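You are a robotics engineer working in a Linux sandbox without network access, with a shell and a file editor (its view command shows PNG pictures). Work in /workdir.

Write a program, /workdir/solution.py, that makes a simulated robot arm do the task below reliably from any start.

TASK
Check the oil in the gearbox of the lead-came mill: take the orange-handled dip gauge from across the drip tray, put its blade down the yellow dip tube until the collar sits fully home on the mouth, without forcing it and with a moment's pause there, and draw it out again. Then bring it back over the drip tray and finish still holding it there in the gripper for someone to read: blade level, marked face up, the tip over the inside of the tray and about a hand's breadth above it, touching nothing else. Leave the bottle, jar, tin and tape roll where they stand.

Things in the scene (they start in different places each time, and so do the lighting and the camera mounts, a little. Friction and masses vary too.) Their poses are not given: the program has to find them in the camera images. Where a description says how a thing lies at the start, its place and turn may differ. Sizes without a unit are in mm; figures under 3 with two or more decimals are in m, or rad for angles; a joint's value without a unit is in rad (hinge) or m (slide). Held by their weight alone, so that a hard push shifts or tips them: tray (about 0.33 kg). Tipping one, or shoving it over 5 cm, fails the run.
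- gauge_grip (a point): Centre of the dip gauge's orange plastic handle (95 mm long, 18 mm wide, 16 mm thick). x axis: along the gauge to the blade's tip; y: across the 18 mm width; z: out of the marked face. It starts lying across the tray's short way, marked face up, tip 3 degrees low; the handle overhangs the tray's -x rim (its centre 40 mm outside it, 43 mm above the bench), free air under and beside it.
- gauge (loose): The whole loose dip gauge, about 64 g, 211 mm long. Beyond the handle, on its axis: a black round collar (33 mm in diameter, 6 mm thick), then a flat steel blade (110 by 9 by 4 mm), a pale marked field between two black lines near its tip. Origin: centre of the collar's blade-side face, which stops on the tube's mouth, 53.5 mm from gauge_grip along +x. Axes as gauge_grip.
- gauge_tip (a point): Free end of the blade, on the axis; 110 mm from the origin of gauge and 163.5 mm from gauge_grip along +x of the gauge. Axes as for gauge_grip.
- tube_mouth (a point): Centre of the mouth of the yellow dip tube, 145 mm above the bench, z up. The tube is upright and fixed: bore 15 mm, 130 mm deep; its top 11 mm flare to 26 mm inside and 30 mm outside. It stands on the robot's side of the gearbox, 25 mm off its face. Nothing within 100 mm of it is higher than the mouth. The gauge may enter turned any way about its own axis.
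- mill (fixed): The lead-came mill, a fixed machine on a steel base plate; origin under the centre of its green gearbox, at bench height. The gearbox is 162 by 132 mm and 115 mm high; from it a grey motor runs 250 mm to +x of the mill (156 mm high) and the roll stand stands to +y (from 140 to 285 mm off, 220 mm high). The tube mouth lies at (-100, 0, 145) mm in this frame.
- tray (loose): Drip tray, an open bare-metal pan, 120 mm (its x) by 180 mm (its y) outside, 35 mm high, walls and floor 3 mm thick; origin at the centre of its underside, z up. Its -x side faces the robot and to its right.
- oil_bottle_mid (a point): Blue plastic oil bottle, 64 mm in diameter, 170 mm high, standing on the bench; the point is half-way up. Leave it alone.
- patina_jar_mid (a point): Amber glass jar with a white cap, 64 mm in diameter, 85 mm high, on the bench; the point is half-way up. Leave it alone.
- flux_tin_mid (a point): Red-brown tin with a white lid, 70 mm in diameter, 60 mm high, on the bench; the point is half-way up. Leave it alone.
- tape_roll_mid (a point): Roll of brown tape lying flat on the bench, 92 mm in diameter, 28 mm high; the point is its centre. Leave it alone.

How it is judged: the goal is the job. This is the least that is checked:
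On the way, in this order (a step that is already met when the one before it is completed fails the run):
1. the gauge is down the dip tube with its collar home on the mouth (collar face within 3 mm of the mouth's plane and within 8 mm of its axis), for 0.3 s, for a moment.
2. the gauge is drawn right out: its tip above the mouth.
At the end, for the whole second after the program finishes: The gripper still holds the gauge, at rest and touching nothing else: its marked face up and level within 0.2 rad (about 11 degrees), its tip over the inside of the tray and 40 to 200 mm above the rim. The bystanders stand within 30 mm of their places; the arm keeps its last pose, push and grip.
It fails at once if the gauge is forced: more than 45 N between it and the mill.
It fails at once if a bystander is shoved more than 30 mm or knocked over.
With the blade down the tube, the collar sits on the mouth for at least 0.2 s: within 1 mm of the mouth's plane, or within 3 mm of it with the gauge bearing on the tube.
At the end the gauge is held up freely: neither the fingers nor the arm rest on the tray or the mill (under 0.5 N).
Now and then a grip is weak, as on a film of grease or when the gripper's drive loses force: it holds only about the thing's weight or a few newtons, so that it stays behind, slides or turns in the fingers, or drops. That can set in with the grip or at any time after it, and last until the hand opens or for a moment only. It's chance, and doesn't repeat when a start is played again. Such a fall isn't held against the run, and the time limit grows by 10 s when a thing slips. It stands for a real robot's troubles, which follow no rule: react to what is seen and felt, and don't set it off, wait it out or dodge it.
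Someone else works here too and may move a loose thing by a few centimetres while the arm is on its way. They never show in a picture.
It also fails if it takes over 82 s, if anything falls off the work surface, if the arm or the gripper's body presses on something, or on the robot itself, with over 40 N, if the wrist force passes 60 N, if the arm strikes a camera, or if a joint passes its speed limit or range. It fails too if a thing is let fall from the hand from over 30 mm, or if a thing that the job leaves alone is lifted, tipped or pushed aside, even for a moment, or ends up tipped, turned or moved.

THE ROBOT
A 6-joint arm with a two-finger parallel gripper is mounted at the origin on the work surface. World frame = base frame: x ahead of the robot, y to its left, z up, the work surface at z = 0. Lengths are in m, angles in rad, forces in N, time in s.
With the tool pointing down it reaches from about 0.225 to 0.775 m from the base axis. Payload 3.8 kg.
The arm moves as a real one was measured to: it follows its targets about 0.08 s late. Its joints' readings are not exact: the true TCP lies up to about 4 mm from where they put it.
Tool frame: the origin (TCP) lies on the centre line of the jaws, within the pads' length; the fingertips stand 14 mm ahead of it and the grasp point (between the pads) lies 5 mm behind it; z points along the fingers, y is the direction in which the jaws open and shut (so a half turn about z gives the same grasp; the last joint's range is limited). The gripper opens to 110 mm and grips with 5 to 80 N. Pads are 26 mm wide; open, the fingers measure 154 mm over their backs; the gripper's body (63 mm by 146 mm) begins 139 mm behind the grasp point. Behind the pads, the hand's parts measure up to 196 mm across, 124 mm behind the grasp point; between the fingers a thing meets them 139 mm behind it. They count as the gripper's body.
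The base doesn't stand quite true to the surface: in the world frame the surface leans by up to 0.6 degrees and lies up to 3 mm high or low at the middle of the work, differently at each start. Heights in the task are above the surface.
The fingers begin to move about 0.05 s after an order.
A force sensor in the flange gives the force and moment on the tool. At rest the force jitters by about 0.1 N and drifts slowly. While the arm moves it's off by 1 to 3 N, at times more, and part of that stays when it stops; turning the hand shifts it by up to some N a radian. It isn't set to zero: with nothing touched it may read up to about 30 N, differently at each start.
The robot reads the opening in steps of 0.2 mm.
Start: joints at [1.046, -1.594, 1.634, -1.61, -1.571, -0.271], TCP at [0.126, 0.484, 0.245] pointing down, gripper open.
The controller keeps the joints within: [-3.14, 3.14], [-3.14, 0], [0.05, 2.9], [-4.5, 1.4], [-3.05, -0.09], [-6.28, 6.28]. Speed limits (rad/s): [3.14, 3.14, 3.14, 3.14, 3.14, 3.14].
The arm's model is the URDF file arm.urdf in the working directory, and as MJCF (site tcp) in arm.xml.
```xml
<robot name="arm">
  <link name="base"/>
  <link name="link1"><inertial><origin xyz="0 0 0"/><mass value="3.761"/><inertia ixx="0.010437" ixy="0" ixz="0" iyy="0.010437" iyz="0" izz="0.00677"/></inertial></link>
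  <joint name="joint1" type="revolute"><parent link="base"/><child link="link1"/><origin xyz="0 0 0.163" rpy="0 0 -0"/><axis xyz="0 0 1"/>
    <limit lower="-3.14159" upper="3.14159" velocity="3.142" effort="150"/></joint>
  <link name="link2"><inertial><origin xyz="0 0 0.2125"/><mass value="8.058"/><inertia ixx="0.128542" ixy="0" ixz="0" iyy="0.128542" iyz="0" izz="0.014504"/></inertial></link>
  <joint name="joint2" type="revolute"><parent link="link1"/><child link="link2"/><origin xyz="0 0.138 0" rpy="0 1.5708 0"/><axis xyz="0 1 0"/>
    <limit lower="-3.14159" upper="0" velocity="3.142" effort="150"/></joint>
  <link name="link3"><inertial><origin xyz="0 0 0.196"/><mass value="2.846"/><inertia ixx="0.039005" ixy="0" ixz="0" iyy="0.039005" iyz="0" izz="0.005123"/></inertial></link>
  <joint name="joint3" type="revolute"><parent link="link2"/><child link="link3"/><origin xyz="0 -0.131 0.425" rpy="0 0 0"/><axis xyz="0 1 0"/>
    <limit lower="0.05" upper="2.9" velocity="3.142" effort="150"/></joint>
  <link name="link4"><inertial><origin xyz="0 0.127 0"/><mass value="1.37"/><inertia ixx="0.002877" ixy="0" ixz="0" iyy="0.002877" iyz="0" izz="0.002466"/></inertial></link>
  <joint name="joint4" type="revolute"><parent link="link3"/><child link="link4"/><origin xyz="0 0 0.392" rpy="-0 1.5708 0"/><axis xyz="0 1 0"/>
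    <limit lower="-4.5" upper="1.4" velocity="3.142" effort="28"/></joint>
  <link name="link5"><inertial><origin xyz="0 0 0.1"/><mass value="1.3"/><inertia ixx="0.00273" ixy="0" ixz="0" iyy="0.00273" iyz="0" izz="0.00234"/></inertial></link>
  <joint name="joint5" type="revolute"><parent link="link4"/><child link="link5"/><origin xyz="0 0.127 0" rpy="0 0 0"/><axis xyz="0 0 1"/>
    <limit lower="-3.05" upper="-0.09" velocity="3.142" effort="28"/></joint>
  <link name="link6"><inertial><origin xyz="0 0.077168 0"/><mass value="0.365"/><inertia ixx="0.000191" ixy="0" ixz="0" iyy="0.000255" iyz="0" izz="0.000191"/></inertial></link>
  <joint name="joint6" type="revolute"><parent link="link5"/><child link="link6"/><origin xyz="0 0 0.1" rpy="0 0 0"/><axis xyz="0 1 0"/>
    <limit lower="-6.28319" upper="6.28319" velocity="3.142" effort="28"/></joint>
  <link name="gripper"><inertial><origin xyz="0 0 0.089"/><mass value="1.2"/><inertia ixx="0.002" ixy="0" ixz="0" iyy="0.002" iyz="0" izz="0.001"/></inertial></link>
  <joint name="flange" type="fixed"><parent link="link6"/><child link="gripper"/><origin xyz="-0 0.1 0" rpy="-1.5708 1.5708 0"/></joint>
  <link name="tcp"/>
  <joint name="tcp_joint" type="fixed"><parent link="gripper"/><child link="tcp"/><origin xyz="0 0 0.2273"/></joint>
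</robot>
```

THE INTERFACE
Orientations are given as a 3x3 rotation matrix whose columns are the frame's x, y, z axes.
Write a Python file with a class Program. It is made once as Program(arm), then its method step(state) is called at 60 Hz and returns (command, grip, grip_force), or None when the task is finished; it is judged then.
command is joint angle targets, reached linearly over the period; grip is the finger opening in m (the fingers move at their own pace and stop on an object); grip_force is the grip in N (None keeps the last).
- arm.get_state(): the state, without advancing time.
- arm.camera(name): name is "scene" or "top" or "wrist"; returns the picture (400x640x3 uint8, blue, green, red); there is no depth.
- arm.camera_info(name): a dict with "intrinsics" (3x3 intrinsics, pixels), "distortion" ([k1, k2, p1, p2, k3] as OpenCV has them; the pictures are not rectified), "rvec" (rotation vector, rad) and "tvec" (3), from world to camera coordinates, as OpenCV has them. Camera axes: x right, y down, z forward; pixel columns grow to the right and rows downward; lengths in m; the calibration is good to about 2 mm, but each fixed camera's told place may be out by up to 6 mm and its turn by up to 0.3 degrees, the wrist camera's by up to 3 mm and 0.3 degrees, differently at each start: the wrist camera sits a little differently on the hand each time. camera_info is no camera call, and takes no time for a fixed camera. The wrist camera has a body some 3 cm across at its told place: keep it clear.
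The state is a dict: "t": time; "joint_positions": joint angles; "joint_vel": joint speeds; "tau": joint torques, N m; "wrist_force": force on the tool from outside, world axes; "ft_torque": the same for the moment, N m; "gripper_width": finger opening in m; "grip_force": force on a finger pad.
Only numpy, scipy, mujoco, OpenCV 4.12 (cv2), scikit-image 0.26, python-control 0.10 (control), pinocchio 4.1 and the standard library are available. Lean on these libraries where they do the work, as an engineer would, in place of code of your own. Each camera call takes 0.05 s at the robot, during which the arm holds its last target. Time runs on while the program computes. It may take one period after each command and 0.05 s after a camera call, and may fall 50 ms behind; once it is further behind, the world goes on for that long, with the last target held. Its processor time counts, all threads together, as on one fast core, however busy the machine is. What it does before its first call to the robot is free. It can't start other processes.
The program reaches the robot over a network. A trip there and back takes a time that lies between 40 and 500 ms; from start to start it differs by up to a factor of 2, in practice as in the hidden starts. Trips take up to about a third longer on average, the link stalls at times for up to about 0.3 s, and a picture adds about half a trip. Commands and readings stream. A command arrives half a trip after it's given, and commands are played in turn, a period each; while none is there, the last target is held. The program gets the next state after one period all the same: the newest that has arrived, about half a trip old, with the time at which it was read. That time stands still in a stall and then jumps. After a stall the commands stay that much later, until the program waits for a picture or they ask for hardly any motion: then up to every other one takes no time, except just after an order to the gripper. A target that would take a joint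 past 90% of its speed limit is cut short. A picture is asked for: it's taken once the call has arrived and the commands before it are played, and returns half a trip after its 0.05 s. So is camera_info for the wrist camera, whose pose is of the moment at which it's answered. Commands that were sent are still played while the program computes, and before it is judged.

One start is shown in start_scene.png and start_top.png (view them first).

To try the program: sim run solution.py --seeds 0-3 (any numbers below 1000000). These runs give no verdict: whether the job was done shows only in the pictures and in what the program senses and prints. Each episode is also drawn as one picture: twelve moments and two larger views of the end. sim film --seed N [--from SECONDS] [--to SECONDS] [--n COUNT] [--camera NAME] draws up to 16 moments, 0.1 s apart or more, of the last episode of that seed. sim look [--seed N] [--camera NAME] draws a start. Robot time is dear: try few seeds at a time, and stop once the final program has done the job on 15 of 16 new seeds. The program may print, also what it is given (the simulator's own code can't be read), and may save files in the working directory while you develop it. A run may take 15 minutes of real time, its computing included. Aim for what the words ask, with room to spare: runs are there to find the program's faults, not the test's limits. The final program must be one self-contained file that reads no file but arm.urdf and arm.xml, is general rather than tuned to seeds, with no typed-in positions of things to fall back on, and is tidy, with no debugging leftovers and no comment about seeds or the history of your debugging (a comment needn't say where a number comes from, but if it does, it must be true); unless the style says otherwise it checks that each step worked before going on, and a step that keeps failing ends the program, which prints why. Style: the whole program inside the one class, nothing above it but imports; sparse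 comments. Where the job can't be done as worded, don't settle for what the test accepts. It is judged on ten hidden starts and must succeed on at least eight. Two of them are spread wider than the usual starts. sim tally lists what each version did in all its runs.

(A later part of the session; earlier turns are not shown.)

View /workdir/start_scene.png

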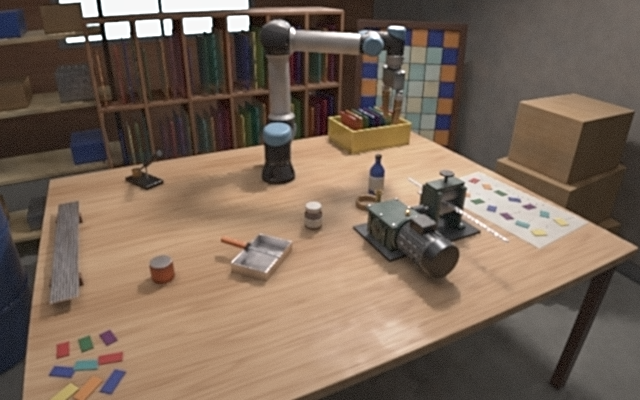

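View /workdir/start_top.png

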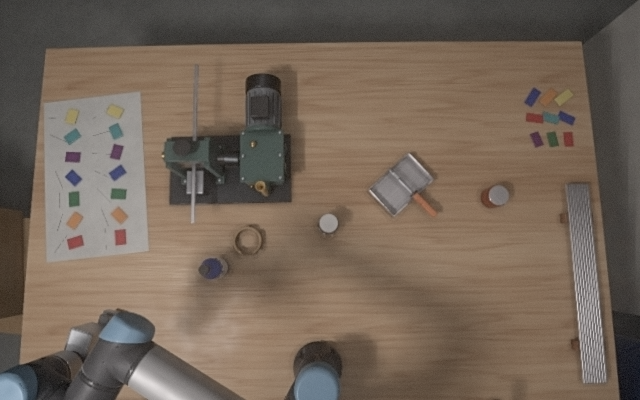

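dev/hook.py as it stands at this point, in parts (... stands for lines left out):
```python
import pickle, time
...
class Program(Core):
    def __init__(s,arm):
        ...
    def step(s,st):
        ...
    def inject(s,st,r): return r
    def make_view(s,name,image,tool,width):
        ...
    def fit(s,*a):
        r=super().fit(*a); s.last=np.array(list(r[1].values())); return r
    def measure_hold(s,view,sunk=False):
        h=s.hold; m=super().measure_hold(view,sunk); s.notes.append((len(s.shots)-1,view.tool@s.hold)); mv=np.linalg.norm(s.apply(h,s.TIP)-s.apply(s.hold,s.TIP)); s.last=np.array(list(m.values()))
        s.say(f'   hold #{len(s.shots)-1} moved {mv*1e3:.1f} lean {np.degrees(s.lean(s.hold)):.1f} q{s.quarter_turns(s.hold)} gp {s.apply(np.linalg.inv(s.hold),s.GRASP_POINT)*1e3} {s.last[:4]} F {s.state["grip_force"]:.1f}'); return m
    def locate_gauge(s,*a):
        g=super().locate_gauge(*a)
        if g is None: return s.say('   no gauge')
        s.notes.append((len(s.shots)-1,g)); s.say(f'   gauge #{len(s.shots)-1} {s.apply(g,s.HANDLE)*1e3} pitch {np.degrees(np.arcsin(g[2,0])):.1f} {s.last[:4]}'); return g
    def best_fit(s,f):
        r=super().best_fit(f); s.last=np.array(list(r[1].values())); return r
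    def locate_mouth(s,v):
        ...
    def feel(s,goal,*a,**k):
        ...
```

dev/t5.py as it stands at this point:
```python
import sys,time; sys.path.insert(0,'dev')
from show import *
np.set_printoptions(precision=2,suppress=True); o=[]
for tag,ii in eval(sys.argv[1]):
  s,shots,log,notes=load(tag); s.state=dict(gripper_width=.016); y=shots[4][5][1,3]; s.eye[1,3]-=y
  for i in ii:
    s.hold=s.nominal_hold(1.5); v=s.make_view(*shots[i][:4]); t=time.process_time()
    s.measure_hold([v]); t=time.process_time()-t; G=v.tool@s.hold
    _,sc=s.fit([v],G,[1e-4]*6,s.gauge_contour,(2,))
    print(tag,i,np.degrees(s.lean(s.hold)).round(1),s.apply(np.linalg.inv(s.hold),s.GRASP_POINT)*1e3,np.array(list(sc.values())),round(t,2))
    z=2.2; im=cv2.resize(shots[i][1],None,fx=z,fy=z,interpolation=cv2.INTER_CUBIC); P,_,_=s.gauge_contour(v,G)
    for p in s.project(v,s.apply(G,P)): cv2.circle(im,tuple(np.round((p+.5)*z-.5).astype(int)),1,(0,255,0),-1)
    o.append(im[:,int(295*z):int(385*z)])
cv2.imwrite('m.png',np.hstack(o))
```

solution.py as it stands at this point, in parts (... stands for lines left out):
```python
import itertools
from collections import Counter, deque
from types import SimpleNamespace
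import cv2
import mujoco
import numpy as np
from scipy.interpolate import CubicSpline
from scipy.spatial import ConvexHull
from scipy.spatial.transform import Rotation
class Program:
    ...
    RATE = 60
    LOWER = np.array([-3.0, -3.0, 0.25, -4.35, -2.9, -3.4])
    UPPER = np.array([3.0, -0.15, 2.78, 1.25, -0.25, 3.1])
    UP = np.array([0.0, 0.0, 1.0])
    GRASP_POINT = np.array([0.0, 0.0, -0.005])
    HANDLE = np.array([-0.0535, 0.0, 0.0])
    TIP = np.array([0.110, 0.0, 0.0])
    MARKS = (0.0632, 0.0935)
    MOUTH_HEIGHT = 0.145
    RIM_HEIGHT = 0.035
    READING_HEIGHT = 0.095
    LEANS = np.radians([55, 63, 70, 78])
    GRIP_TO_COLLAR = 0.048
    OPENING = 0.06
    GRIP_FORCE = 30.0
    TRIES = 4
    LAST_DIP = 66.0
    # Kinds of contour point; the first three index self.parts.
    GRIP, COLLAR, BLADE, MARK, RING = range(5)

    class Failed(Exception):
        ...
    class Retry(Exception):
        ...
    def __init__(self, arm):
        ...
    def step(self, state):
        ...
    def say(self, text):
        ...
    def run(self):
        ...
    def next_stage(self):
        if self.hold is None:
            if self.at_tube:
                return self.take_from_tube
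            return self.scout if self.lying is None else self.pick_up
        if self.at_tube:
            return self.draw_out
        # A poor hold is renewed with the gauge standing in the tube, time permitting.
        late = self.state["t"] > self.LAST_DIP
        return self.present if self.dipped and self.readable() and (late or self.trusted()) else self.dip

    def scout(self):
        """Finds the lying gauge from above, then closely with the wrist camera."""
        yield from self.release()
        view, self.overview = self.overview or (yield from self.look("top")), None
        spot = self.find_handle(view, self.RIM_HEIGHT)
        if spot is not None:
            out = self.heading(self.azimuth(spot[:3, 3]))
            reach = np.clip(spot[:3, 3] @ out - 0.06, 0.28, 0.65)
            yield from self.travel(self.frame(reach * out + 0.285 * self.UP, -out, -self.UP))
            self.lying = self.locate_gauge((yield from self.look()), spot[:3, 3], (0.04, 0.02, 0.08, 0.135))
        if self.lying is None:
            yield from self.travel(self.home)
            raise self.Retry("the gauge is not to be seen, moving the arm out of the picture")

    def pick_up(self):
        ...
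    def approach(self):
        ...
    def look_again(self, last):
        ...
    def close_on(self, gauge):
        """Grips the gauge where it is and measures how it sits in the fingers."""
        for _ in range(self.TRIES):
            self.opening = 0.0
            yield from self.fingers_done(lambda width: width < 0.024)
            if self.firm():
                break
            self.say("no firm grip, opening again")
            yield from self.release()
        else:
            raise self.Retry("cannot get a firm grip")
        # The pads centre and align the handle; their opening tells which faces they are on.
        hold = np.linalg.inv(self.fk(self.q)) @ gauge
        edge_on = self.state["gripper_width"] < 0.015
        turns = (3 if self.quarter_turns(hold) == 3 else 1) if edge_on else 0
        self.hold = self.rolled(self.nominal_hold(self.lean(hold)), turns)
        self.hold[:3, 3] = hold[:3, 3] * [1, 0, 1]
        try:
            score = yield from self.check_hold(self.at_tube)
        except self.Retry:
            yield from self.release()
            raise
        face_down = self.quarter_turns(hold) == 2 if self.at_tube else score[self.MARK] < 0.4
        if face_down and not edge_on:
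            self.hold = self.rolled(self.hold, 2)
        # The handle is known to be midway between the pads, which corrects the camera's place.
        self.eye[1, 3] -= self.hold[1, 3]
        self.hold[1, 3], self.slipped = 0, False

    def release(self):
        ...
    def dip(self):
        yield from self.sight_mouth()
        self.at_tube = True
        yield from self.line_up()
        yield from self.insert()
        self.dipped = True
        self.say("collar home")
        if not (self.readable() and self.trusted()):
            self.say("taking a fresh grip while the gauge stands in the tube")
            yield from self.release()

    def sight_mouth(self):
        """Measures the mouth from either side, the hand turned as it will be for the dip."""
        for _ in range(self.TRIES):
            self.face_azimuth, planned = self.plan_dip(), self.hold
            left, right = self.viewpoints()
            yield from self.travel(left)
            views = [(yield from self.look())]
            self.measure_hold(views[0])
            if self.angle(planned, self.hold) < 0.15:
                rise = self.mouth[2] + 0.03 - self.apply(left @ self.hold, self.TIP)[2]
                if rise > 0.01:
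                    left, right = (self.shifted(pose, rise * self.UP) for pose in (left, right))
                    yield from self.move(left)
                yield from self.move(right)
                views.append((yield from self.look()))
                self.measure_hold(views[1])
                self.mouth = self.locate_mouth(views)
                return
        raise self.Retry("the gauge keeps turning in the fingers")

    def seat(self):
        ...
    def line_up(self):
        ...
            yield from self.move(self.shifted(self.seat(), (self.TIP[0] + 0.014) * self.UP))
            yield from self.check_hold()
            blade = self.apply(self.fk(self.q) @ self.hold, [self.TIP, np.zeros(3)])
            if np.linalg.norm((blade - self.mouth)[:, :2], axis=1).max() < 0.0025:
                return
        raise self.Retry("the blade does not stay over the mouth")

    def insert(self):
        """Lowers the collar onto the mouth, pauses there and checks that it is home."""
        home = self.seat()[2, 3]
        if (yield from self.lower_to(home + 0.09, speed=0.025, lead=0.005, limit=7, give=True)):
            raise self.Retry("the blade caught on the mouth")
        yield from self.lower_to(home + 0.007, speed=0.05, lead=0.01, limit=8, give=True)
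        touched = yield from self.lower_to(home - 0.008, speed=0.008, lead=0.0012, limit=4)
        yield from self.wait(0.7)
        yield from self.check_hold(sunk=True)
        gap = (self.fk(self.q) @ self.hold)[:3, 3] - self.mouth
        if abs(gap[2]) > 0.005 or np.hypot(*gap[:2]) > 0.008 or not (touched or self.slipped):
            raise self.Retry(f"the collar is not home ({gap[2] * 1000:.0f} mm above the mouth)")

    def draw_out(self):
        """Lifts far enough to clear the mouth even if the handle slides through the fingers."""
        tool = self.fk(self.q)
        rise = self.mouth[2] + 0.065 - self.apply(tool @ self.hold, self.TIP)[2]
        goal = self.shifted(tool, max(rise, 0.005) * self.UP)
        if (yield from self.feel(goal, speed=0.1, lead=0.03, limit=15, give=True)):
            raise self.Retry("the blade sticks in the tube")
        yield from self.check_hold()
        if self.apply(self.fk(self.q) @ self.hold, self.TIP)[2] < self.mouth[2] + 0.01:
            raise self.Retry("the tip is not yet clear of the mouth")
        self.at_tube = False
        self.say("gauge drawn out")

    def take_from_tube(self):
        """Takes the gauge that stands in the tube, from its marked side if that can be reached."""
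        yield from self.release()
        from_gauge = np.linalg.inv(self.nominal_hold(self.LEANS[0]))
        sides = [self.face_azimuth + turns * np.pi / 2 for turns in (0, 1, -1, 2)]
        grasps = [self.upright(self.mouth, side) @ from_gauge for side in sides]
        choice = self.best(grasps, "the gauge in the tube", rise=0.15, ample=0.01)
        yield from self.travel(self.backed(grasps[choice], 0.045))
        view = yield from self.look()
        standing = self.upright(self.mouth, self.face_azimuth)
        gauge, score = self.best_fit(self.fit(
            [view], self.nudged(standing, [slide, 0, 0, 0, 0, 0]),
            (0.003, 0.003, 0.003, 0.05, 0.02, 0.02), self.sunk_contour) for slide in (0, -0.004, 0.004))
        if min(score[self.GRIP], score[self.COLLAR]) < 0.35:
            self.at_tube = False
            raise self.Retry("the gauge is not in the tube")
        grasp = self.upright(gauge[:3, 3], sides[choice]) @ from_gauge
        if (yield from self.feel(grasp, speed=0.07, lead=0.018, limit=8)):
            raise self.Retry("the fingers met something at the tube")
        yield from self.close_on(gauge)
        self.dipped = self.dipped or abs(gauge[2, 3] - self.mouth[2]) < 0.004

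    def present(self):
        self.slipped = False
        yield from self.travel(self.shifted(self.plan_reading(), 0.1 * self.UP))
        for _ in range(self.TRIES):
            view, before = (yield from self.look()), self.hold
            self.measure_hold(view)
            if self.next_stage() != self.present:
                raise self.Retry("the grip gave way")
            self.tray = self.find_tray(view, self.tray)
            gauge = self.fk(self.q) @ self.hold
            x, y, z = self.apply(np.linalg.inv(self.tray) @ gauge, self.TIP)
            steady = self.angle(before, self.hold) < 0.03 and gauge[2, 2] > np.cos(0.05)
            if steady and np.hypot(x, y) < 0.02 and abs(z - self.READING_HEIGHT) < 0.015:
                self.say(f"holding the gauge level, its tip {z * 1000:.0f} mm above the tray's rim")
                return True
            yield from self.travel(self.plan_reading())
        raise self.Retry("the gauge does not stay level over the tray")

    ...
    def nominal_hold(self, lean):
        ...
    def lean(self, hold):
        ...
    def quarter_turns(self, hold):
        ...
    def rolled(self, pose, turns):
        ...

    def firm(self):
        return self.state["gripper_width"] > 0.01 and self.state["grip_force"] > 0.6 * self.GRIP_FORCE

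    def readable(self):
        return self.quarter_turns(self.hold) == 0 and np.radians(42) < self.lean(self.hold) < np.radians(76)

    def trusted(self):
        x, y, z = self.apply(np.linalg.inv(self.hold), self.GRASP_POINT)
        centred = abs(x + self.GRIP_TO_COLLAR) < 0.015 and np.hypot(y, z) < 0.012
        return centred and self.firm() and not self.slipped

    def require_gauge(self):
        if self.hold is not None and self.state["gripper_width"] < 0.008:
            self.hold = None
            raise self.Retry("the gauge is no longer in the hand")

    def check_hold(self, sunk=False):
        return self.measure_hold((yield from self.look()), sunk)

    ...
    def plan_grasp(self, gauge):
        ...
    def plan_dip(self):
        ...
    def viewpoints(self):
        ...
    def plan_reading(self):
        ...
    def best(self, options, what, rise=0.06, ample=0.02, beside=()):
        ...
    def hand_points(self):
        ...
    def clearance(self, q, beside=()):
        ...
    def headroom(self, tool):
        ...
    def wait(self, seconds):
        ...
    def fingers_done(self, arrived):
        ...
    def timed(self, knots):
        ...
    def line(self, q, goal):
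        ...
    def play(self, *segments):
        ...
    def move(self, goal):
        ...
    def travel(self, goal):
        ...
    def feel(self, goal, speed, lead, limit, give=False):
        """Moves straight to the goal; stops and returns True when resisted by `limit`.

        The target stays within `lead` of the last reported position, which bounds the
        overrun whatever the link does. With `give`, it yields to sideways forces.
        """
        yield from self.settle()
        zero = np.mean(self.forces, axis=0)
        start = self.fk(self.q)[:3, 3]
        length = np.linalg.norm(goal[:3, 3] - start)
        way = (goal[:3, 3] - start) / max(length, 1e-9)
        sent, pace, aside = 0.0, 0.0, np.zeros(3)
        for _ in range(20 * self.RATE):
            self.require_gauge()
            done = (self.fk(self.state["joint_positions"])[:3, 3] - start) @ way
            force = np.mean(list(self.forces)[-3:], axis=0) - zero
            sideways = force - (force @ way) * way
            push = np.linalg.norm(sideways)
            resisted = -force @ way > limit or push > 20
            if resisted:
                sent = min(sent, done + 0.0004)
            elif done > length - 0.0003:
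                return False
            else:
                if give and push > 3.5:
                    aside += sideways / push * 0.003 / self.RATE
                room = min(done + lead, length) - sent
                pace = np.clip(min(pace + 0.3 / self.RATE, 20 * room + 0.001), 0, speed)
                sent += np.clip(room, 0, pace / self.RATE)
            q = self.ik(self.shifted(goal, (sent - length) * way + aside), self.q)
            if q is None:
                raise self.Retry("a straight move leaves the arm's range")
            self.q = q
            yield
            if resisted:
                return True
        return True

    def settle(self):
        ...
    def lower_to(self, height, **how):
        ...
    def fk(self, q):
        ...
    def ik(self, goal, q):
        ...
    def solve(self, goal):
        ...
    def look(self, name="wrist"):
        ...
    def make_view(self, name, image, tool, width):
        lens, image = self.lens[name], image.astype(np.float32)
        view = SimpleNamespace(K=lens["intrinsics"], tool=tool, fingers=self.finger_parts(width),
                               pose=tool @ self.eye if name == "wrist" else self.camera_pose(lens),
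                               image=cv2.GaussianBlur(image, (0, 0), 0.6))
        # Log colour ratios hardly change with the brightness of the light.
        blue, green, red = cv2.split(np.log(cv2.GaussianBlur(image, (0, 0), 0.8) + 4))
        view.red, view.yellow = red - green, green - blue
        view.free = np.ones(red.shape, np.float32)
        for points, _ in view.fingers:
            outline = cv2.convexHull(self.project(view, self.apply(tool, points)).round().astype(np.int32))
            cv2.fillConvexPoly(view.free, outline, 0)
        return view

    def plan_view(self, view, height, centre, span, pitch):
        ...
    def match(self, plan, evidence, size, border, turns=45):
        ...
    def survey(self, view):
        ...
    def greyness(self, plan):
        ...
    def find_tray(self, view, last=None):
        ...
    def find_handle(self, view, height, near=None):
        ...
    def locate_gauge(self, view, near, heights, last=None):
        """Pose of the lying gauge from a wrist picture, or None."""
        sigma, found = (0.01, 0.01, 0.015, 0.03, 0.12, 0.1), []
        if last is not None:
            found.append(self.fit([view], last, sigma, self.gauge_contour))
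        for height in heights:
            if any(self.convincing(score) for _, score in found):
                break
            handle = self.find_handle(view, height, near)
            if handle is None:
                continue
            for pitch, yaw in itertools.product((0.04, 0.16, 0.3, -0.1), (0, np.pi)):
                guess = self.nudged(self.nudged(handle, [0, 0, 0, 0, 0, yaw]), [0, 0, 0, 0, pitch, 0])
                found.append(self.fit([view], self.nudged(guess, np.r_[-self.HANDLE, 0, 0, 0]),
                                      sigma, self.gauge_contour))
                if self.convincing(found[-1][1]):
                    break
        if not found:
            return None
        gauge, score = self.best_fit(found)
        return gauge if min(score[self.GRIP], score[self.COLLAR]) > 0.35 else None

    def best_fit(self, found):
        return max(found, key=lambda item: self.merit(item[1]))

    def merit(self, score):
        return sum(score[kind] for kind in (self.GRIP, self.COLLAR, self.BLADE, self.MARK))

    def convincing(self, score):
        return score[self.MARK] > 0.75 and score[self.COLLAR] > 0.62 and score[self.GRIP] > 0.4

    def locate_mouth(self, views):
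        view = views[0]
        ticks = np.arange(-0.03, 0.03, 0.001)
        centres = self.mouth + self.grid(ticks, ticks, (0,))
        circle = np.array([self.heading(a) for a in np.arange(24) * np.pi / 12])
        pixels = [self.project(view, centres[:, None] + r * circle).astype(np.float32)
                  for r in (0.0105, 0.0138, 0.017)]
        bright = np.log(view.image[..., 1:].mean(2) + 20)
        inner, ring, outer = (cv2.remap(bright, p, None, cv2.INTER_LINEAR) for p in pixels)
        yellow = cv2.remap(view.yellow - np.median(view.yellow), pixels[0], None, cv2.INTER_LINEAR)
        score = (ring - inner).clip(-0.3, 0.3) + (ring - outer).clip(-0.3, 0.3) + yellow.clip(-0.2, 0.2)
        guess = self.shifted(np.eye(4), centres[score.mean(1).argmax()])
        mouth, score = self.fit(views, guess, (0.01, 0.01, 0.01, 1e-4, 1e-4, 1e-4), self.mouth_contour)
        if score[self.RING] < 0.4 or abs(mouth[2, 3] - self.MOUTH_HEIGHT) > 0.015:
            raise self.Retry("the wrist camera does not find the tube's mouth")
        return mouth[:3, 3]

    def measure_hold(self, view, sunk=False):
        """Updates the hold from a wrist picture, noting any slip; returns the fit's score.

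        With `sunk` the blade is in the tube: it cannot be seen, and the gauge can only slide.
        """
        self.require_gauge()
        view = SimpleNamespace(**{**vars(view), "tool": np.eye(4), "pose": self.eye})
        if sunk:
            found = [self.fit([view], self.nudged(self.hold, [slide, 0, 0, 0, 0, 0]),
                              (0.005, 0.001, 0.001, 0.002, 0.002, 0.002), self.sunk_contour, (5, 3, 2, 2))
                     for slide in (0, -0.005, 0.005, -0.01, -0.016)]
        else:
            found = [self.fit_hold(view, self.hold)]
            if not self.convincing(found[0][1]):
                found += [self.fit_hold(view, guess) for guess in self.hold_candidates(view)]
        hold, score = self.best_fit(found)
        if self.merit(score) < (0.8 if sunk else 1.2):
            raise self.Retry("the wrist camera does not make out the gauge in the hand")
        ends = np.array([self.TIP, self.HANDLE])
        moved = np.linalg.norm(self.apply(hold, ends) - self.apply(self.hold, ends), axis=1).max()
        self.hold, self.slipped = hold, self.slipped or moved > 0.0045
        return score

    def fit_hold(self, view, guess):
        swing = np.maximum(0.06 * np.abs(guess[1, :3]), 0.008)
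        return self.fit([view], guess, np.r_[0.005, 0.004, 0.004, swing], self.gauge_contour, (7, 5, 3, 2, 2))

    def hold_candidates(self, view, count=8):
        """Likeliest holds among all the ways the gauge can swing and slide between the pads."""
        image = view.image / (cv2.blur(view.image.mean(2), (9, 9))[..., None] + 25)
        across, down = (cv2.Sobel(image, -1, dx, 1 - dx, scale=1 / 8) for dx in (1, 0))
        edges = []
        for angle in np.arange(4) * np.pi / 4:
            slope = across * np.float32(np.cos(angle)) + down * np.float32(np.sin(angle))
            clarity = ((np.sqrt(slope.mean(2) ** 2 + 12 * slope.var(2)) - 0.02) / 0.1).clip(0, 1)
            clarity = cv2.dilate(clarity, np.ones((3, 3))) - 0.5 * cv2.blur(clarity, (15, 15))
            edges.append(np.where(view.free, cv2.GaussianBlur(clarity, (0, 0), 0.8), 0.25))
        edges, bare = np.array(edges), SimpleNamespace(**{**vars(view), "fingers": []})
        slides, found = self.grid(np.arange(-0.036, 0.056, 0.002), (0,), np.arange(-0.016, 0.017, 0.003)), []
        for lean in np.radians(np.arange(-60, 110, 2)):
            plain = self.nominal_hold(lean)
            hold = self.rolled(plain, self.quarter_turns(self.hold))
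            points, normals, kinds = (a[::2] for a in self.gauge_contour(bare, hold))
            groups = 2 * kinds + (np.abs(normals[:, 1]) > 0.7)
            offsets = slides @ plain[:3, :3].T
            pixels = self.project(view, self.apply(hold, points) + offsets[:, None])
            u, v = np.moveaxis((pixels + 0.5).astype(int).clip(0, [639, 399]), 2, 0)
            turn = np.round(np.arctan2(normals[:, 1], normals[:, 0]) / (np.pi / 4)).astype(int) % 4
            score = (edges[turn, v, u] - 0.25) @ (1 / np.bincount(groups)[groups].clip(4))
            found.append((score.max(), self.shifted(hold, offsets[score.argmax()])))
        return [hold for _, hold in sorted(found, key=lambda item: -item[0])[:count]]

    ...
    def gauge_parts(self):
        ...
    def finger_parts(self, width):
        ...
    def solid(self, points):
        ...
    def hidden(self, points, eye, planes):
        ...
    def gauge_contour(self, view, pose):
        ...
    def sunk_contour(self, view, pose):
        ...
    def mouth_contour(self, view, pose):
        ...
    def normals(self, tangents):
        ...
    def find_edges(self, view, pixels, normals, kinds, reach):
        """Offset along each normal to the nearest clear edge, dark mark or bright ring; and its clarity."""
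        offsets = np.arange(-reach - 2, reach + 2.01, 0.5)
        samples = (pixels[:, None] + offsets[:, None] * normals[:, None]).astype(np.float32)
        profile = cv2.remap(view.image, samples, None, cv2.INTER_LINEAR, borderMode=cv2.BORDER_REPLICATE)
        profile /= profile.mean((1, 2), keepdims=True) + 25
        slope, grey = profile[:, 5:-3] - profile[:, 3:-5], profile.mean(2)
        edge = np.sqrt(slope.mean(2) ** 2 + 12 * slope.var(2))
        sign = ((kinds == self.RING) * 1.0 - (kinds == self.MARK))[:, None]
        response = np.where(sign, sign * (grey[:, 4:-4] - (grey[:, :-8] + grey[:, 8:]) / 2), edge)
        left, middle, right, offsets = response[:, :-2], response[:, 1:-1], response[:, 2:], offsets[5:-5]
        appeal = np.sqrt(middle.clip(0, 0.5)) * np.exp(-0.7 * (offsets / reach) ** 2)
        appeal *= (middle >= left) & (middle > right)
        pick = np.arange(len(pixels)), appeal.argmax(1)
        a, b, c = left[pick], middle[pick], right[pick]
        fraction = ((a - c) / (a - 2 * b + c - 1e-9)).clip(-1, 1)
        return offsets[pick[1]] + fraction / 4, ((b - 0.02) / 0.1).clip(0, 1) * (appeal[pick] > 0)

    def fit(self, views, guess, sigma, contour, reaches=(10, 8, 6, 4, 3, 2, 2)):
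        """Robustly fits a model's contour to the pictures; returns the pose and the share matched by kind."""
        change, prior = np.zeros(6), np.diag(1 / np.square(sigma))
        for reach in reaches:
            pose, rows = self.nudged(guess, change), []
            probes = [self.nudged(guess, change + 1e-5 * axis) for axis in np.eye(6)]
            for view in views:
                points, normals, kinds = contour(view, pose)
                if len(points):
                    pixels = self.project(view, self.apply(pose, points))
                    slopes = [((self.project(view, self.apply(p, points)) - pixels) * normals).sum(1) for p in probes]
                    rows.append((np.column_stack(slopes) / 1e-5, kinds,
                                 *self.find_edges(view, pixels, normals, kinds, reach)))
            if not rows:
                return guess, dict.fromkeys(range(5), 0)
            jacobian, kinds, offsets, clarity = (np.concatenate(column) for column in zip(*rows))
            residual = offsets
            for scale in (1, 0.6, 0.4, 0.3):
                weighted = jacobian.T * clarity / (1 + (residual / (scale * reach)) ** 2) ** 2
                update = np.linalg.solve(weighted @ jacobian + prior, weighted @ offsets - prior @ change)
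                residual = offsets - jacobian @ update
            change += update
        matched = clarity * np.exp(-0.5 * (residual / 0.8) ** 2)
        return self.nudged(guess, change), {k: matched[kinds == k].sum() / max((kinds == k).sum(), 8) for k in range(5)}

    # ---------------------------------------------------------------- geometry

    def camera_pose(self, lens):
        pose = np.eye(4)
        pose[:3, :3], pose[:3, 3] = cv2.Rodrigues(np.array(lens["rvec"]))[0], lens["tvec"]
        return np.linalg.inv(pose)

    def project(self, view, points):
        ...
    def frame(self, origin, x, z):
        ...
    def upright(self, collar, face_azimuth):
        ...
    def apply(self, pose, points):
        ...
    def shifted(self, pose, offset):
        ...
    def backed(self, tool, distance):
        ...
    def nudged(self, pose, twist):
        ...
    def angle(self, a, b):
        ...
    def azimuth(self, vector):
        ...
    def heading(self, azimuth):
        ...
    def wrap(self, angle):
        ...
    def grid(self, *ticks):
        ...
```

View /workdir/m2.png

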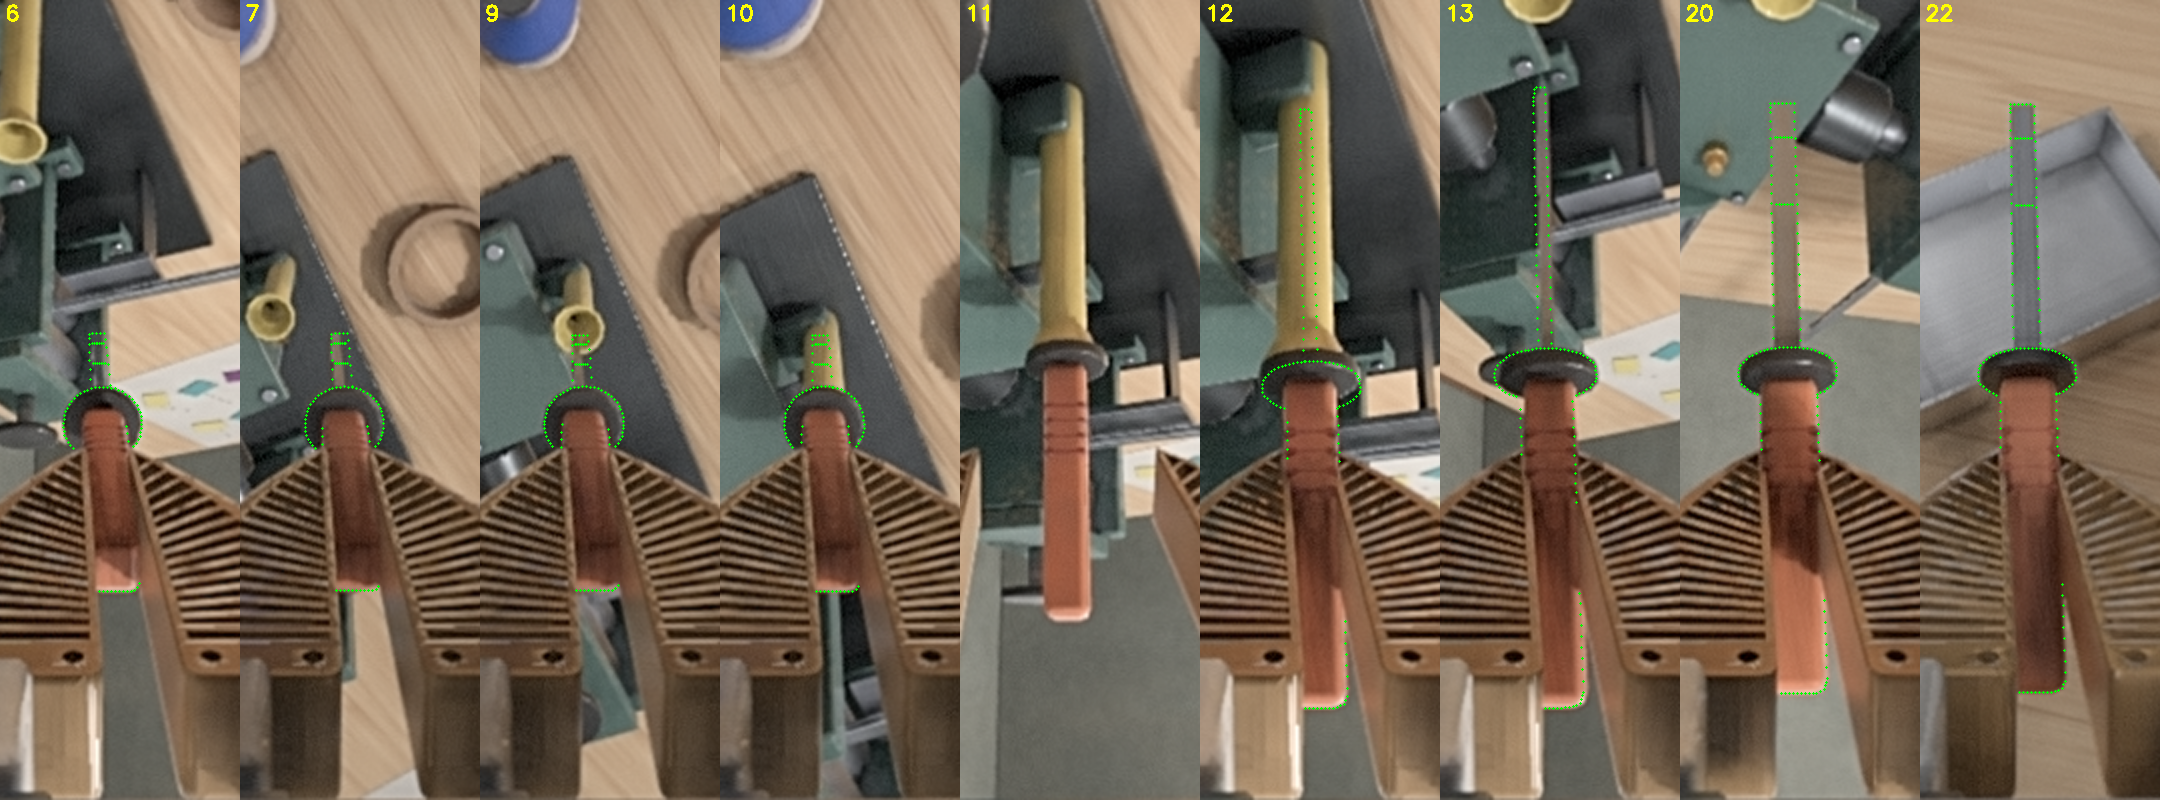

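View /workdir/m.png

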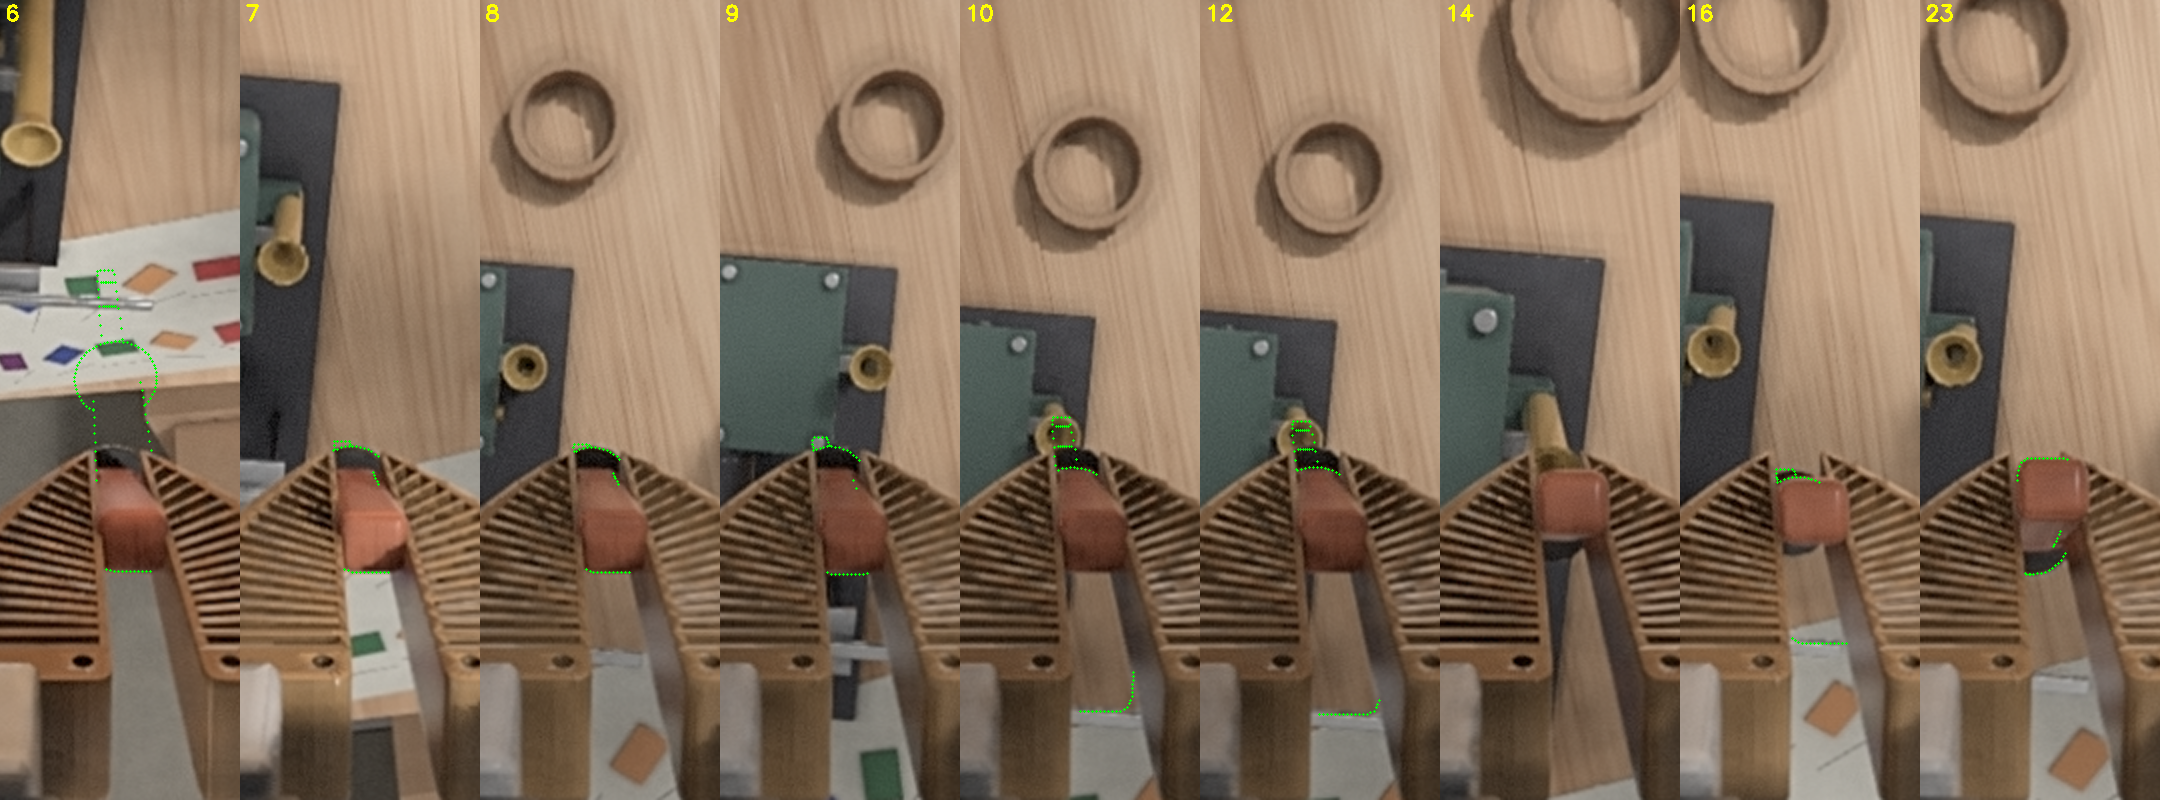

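```bash
cd /workdir; python - <<'E'
s=open('solution.py').read()
def rep(a,b):
    global s
    assert s.count(a)==1,(a,s.count(a)); s=s.replace(a,b)
def between(a,b,new):
    global s
    i=s.index(a); j=s.index(b,i); s=s[:i]+new+s[j:]
rep("GRIP_FORCE = 30.0","GRIP_FORCE = 20.0")
between("    def measure_hold(","    def fit_hold(",'''    def measure_hold(self, view, sunk=False):
        """Updates the hold from a wrist picture and notes any slip.

        With `sunk` the blade is in the tube: it cannot be seen, and the gauge can only slide.
        """
        self.require_gauge()
        view = SimpleNamespace(**{**vars(view), "tool": np.eye(4), "pose": self.eye})
        # The opening, less the give of the pads, tells which faces of the handle they are on.
        edge_on = self.state["gripper_width"] + 7e-5 * self.state["grip_force"] < 0.017
        if self.firm() and edge_on != self.quarter_turns(self.hold) % 2:
            self.hold = self.rolled(self.hold, 1)
        face_down = self.quarter_turns(self.hold) == 2
        last = self.rolled(self.hold, 2 * face_down)
        if sunk:
            found = [self.fit([view], self.nudged(last, [slide, 0, 0, 0, 0, 0]),
                              (0.003, 0.001, 0.001, 0.002, 0.002, 0.002), self.sunk_contour, (5, 3, 2, 2))
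                     for slide in (0, -0.005, 0.005, -0.01, -0.016)]
        else:
            found = [self.fit_hold(view, last)]
            if not self.convincing(found[0][1]):
                found += [self.fit_hold(view, guess) for guess in self.hold_candidates(view, last)]
        pivot = self.apply(np.linalg.inv(last), self.GRASP_POINT)
        hold, score = max(found, key=lambda fit: fit[1].merit - self.sliding_cost(self.apply(fit[0], pivot)))
        if score.merit < 0.3:
            self.slipped = True
            if sunk:
                return
            raise self.Retry("the wrist camera does not make out the gauge in the hand")
        if not (sunk or edge_on) and self.lean(hold) > 0.7 and score.collar > 0.6:
            face_down = score.marks < (0.6 if face_down else 0.25)
        ends = np.array([self.TIP, self.HANDLE])
        moved = np.linalg.norm(self.apply(hold, ends) - self.apply(last, ends), axis=1).max()
        self.hold, self.slipped = self.rolled(hold, 2 * face_down), self.slipped or moved > 0.0045

    def sliding_cost(self, pivot):
        """Seen end-on, the gauge's depth is vague: it is then taken to have swung rather than slid."""
        return np.minimum(np.linalg.norm(pivot - self.GRASP_POINT, axis=-1) / 0.04, 0.6)

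''')
rep("def hold_candidates(self, view, count=8):","def hold_candidates(self, view, last, count=8):")
between("        slides, found = self.grid(","        return [hold for",'''        slides = self.grid(np.arange(-0.036, 0.056, 0.002), (0,), np.arange(-0.015, 0.016, 0.003))
        pivot, found = self.apply(np.linalg.inv(last), self.GRASP_POINT), []
        for lean in np.radians(np.arange(-60, 110, 2)):
            plain = self.nominal_hold(lean)
            hold = self.rolled(plain, self.quarter_turns(last))
            points, normals, kinds = (a[::2] for a in self.gauge_contour(bare, hold))
            offsets = slides @ plain[:3, :3].T
            pixels = self.project(view, self.apply(hold, points) + offsets[:, None])
            u, v = np.moveaxis((pixels + 0.5).astype(int).clip(0, [639, 399]), 2, 0)
            clarity = edges[np.round(np.arctan2(*normals.T[::-1]) / (np.pi / 4)).astype(int) % 4, v, u]
            clarity *= np.where((kinds == self.GRIP) & (view.free[v, u] > 0), view.orange[v, u], 1)
            groups = 2 * kinds + (np.abs(normals[:, 1]) > 0.7)
            score = (clarity - 0.25) @ (1 / np.bincount(groups)[groups].clip(4))
            score -= self.sliding_cost(self.apply(hold, pivot) + offsets)
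            found.append((score.max(), self.shifted(hold, offsets[score.argmax()])))
''')
rep("""        view.free = np.ones""","""        view.orange = cv2.dilate(((view.red - np.median(view.red[::4, ::4]) - 0.04) / 0.08).clip(0, 1), np.ones((9, 9)))
        view.free = np.ones""")
rep("""        return offsets[pick[1]] + fraction / 4, ((b - 0.02) / 0.1).clip(0, 1) * (appeal[pick] > 0)""","""        clarity = ((b - 0.02) / 0.1).clip(0, 1) * (appeal[pick] > 0)
        orange = cv2.remap(view.orange, samples, None, cv2.INTER_NEAREST)[:, 5:-5][pick]
        return offsets[pick[1]] + fraction / 4, clarity * np.where(kinds == self.GRIP, orange, 1)""")
rep("return guess, dict.fromkeys(range(5), 0)","return guess, self.score(np.zeros(0), np.zeros(0))")
between("        matched = clarity * np.exp","    # ---------------------------------------------------------------- geometry",'''        return self.nudged(guess, change), self.score(kinds, clarity * np.exp(-0.5 * (residual / 0.8) ** 2))

    def score(self, kinds, matched):
        """The share of each kind of contour point that was matched, and the evidence beyond chance."""
        counts = np.bincount(kinds.astype(int), minlength=5)
        shares = np.bincount(kinds.astype(int), matched, 5) / counts.clip(1)
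        return SimpleNamespace(**dict(zip(("handle", "collar", "blade", "marks", "ring"), shares)),
                               merit=(shares - 0.3) @ (counts / 14).clip(0, 1))

''')
rep("returns the pose and the share matched by kind","returns its pose and score")
between("    def best_fit(","    def locate_mouth(",'''    def best_fit(self, found):
        return max(found, key=lambda fit: fit[1].merit)

    def convincing(self, score):
        return score.marks > 0.75 and score.collar > 0.62 and score.handle > 0.4

''')
s=s.replace("min(score[self.GRIP], score[self.COLLAR])","min(score.handle, score.collar)").replace("score[self.RING]","score.ring")
between("        # The pads centre and align","        # The handle is known",'''        # The pads centre and align the handle.
        hold = np.linalg.inv(self.fk(self.q)) @ gauge
        self.hold = self.rolled(self.nominal_hold(self.lean(hold)), self.quarter_turns(hold))
        self.hold[:3, 3] = hold[:3, 3] * [1, 0, 1]
        try:
            yield from self.check_hold(sunk=self.at_tube)
        except self.Retry:
            yield from self.release()
            raise
''')
rep("        return self.measure_hold((yield from self.look()), sunk)","        self.measure_hold((yield from self.look()), sunk)")
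between("        # A poor hold is renewed","    def scout(",'''        # A poor hold is renewed with the gauge standing in the tube, time permitting.
        fit_to_show = self.readable() and (self.secure() or self.state["t"] > self.LAST_DIP)
        return self.present if self.dipped and fit_to_show else self.dip

''')
between("    def trusted(","    def require_gauge(",'''    def secure(self):
        x, y, z = self.apply(np.linalg.inv(self.hold), self.GRASP_POINT)
        return self.firm() and abs(x + self.GRIP_TO_COLLAR) < 0.025 and np.hypot(y, z) < 0.016

''')
between("        yield from self.insert()","    def sight_mouth(",'''        yield from self.insert()
        if self.slipped or not (self.dipped and self.readable() and self.secure()):
            self.say("taking a fresh grip while the gauge stands in the tube")
            yield from self.release()

''')
between("    def insert(","    def draw_out(",'''    def insert(self):
        """Lowers the collar onto the mouth, pauses there and checks that it is home."""
        home = self.seat()[2, 3]
        end_on = self.lean(self.hold) < np.radians(20)
        doubt = 0.016 if end_on else 0.007
        if (yield from self.lower_to(home + 0.09, speed=0.025, lead=0.004, limit=7, give=True)):
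            raise self.Retry("the blade caught on the mouth")
        if (yield from self.lower_to(home + doubt, speed=0.05, lead=0.009, limit=7, give=True)):
            yield from self.move(self.shifted(self.fk(self.q), 0.002 * self.UP))
        touched = yield from self.lower_to(home - doubt, speed=0.008, lead=0.001, limit=4, give=True)
        yield from self.wait(0.7)
        yield from self.check_hold(sunk=True)
        gap = (self.fk(self.q) @ self.hold)[:3, 3] - self.mouth
        if touched and abs(gap[2]) < 0.004 and np.hypot(*gap[:2]) < 0.008 and not end_on:
            self.dipped = True
            self.say("collar home")
        elif gap[2] > doubt:
            raise self.Retry(f"the collar stops {gap[2] * 1000:.0f} mm short of the mouth")

''')
rep("""        self.dipped = self.dipped or abs(gauge[2, 3] - self.mouth[2]) < 0.004
""","""        if not self.dipped and abs(gauge[2, 3] - self.mouth[2]) < 0.006:
            self.dipped = True
            self.say("collar home, resting on the mouth")
""")
rep("""    def present(self):
        self.slipped = False
""","""    def present(self):
""")
rep("""                if give and push > 3.5:
                    aside += sideways / push * 0.003 / self.RATE
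""","""                if give and push > 3.5:
                    aside += sideways / push * 0.004 / self.RATE
                    pace = min(pace, 0.005)
""")
open('solution.py','w').write(s)
s=open('dev/hook.py').read()
s=s.replace("np.array(list(r[1].values()))","np.array(list(vars(r[1]).values()))").replace("; s.last=np.array(list(m.values()))","; s.last=np.array(list(vars(s.fit([view],view.tool@s.hold,[1e-5]*6,s.sunk_contour if sunk else s.gauge_contour,(2,))[1]).values()))").replace("s.last[:4]","s.last[[0,1,2,3,5]]")
open('dev/hook.py','w').write(s)
s=open('dev/t5.py').read()
s=s.replace("dict(gripper_width=.016); y=shots[4][5][1,3]; s.eye[1,3]-=y","dict(gripper_width=.016,grip_force=30); s.eye[1,3]-=shots[4][5][1,3]*(tag in(3800,8406,2474))").replace("s.nominal_hold(1.5)","s.nominal_hold(.96)").replace("measure_hold([v])","measure_hold(v)").replace("sc.values()","vars(sc).values()").replace("v=s.make_view(*shots[i][:4]); ","v=s.make_view(*shots[i][:4]); s.state['gripper_width']=shots[i][3]; ")
open('dev/t5.py','w').write(s)
E
OMP_NUM_THREADS=1 python dev/t5.py "((3800,(4,5,6)),(8406,(5,7)),(2474,(7,)),(5404,(13,20,22)),(6511,(10,17,18)))"; OMP_NUM_THREADS=1 python dev/t5.py "((12712,(6,7,8,9,10,12,15,16,17,19,23,24,27)),(5404,(6,7,9)))"
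```

View /workdir/m.png

```text
3800 4 50.2 [-46.75  -0.02  -2.14] [0.9  0.91 0.77 0.91 0.   2.28] 2.27
3800 5 23.9 [-47.45   0.15   0.05] [0.95 0.8  0.9  0.54 0.   1.98] 1.12
3800 6 24.4 [-46.41   0.24  -0.51] [0.94 0.8  0.84 0.99 0.   2.37] 0.82
8406 5 48.9 [-45.09  -0.3   -6.36] [0.87 0.87 0.91 0.97 0.   2.43] 2.2
8406 7 48.9 [-45.04  -0.36  -6.5 ] [0.87 0.78 0.88 0.99 0.   2.31] 1.13
2474 7 54.1 [-46.93   0.02   2.68] [0.91 0.66 0.74 1.   0.   2.11] 0.02
5404 13 55.4 [-43.51  -8.41  -0.01] [0.88 0.86 0.81 0.   0.   1.65] 1.52
5404 20 55.5 [-46.72  -0.     2.23] [0.9  0.89 0.68 0.   0.   1.57] 1.19
5404 22 55.6 [-46.99   0.23   1.04] [0.87 0.86 0.82 0.   0.   1.65] 1.03
6511 10 54.5 [-55.69  -0.18  -3.92] [0.73 0.79 0.82 0.99 0.   2.13] 0.92
6511 17 55.2 [-47.97  -0.05  -0.2 ] [0.66 0.83 0.83 0.92 0.   2.05] 0.02
6511 18 53.6 [-50.47   0.13   1.04] [0.84 0.92 0.58 0.95 0.   2.09] 0.01
12712 6 -14.1 [-49.51  -0.4    1.06] [0.88 0.72 0.   0.   0.   0.97] 0.69
12712 7 -13.6 [-49.14  -0.48   0.81] [0.89 0.96 0.   0.   0.   1.2 ] 0.63
12712 8 -13.9 [-48.48  -0.56   0.96] [0.89 0.91 0.   0.   0.   1.16] 0.64
12712 9 -14.0 [-47.25  -0.93   0.93] [0.78 0.82 0.   0.   0.   0.96] 0.69
12712 10 -14.0 [-48.29  -0.75   0.89] [0.83 0.91 0.   0.   0.   1.06] 0.7
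12712 12 -13.9 [-48.08  -0.83   0.86] [0.81 0.87 0.   0.   0.   1.  ] 0.72
12712 15 -23.2 [-49.55  -0.12   1.8 ] [0.77 0.74 0.   0.   0.   0.91] 0.69
12712 16 -23.3 [-49.28  -0.19   1.87] [0.76 0.8  0.   0.   0.   0.96] 0.72
12712 17 -23.1 [-48.76  -0.39   1.84] [0.75 0.74 0.   0.   0.   0.89] 0.65
12712 19 -23.2 [-48.06  -0.38   2.03] [0.76 0.66 0.   0.   0.   0.82] 0.67
12712 23 -30.1 [-49.79   0.06   2.74] [0.69 0.94 0.   0.   0.   0.94] 0.76
12712 24 -30.4 [-51.01   0.15   2.6 ] [0.73 0.95 0.   0.   0.   0.99] 0.82
12712 27 -30.1 [-50.19   0.07   2.69] [0.71 0.94 0.   0.   0.   0.96] 0.89
5404 6 10.7 [-80.68   9.93  -0.37] [0.89 0.88 0.56 0.   0.   1.44] 0.71
5404 7 9.4 [-77.08   6.72  -1.36] [0.63 0.73 0.93 0.   0.   1.38] 0.75
5404 9 7.0 [-67.06  -0.16  -0.42] [0.83 0.78 0.72 0.   0.   1.43] 0.91
```

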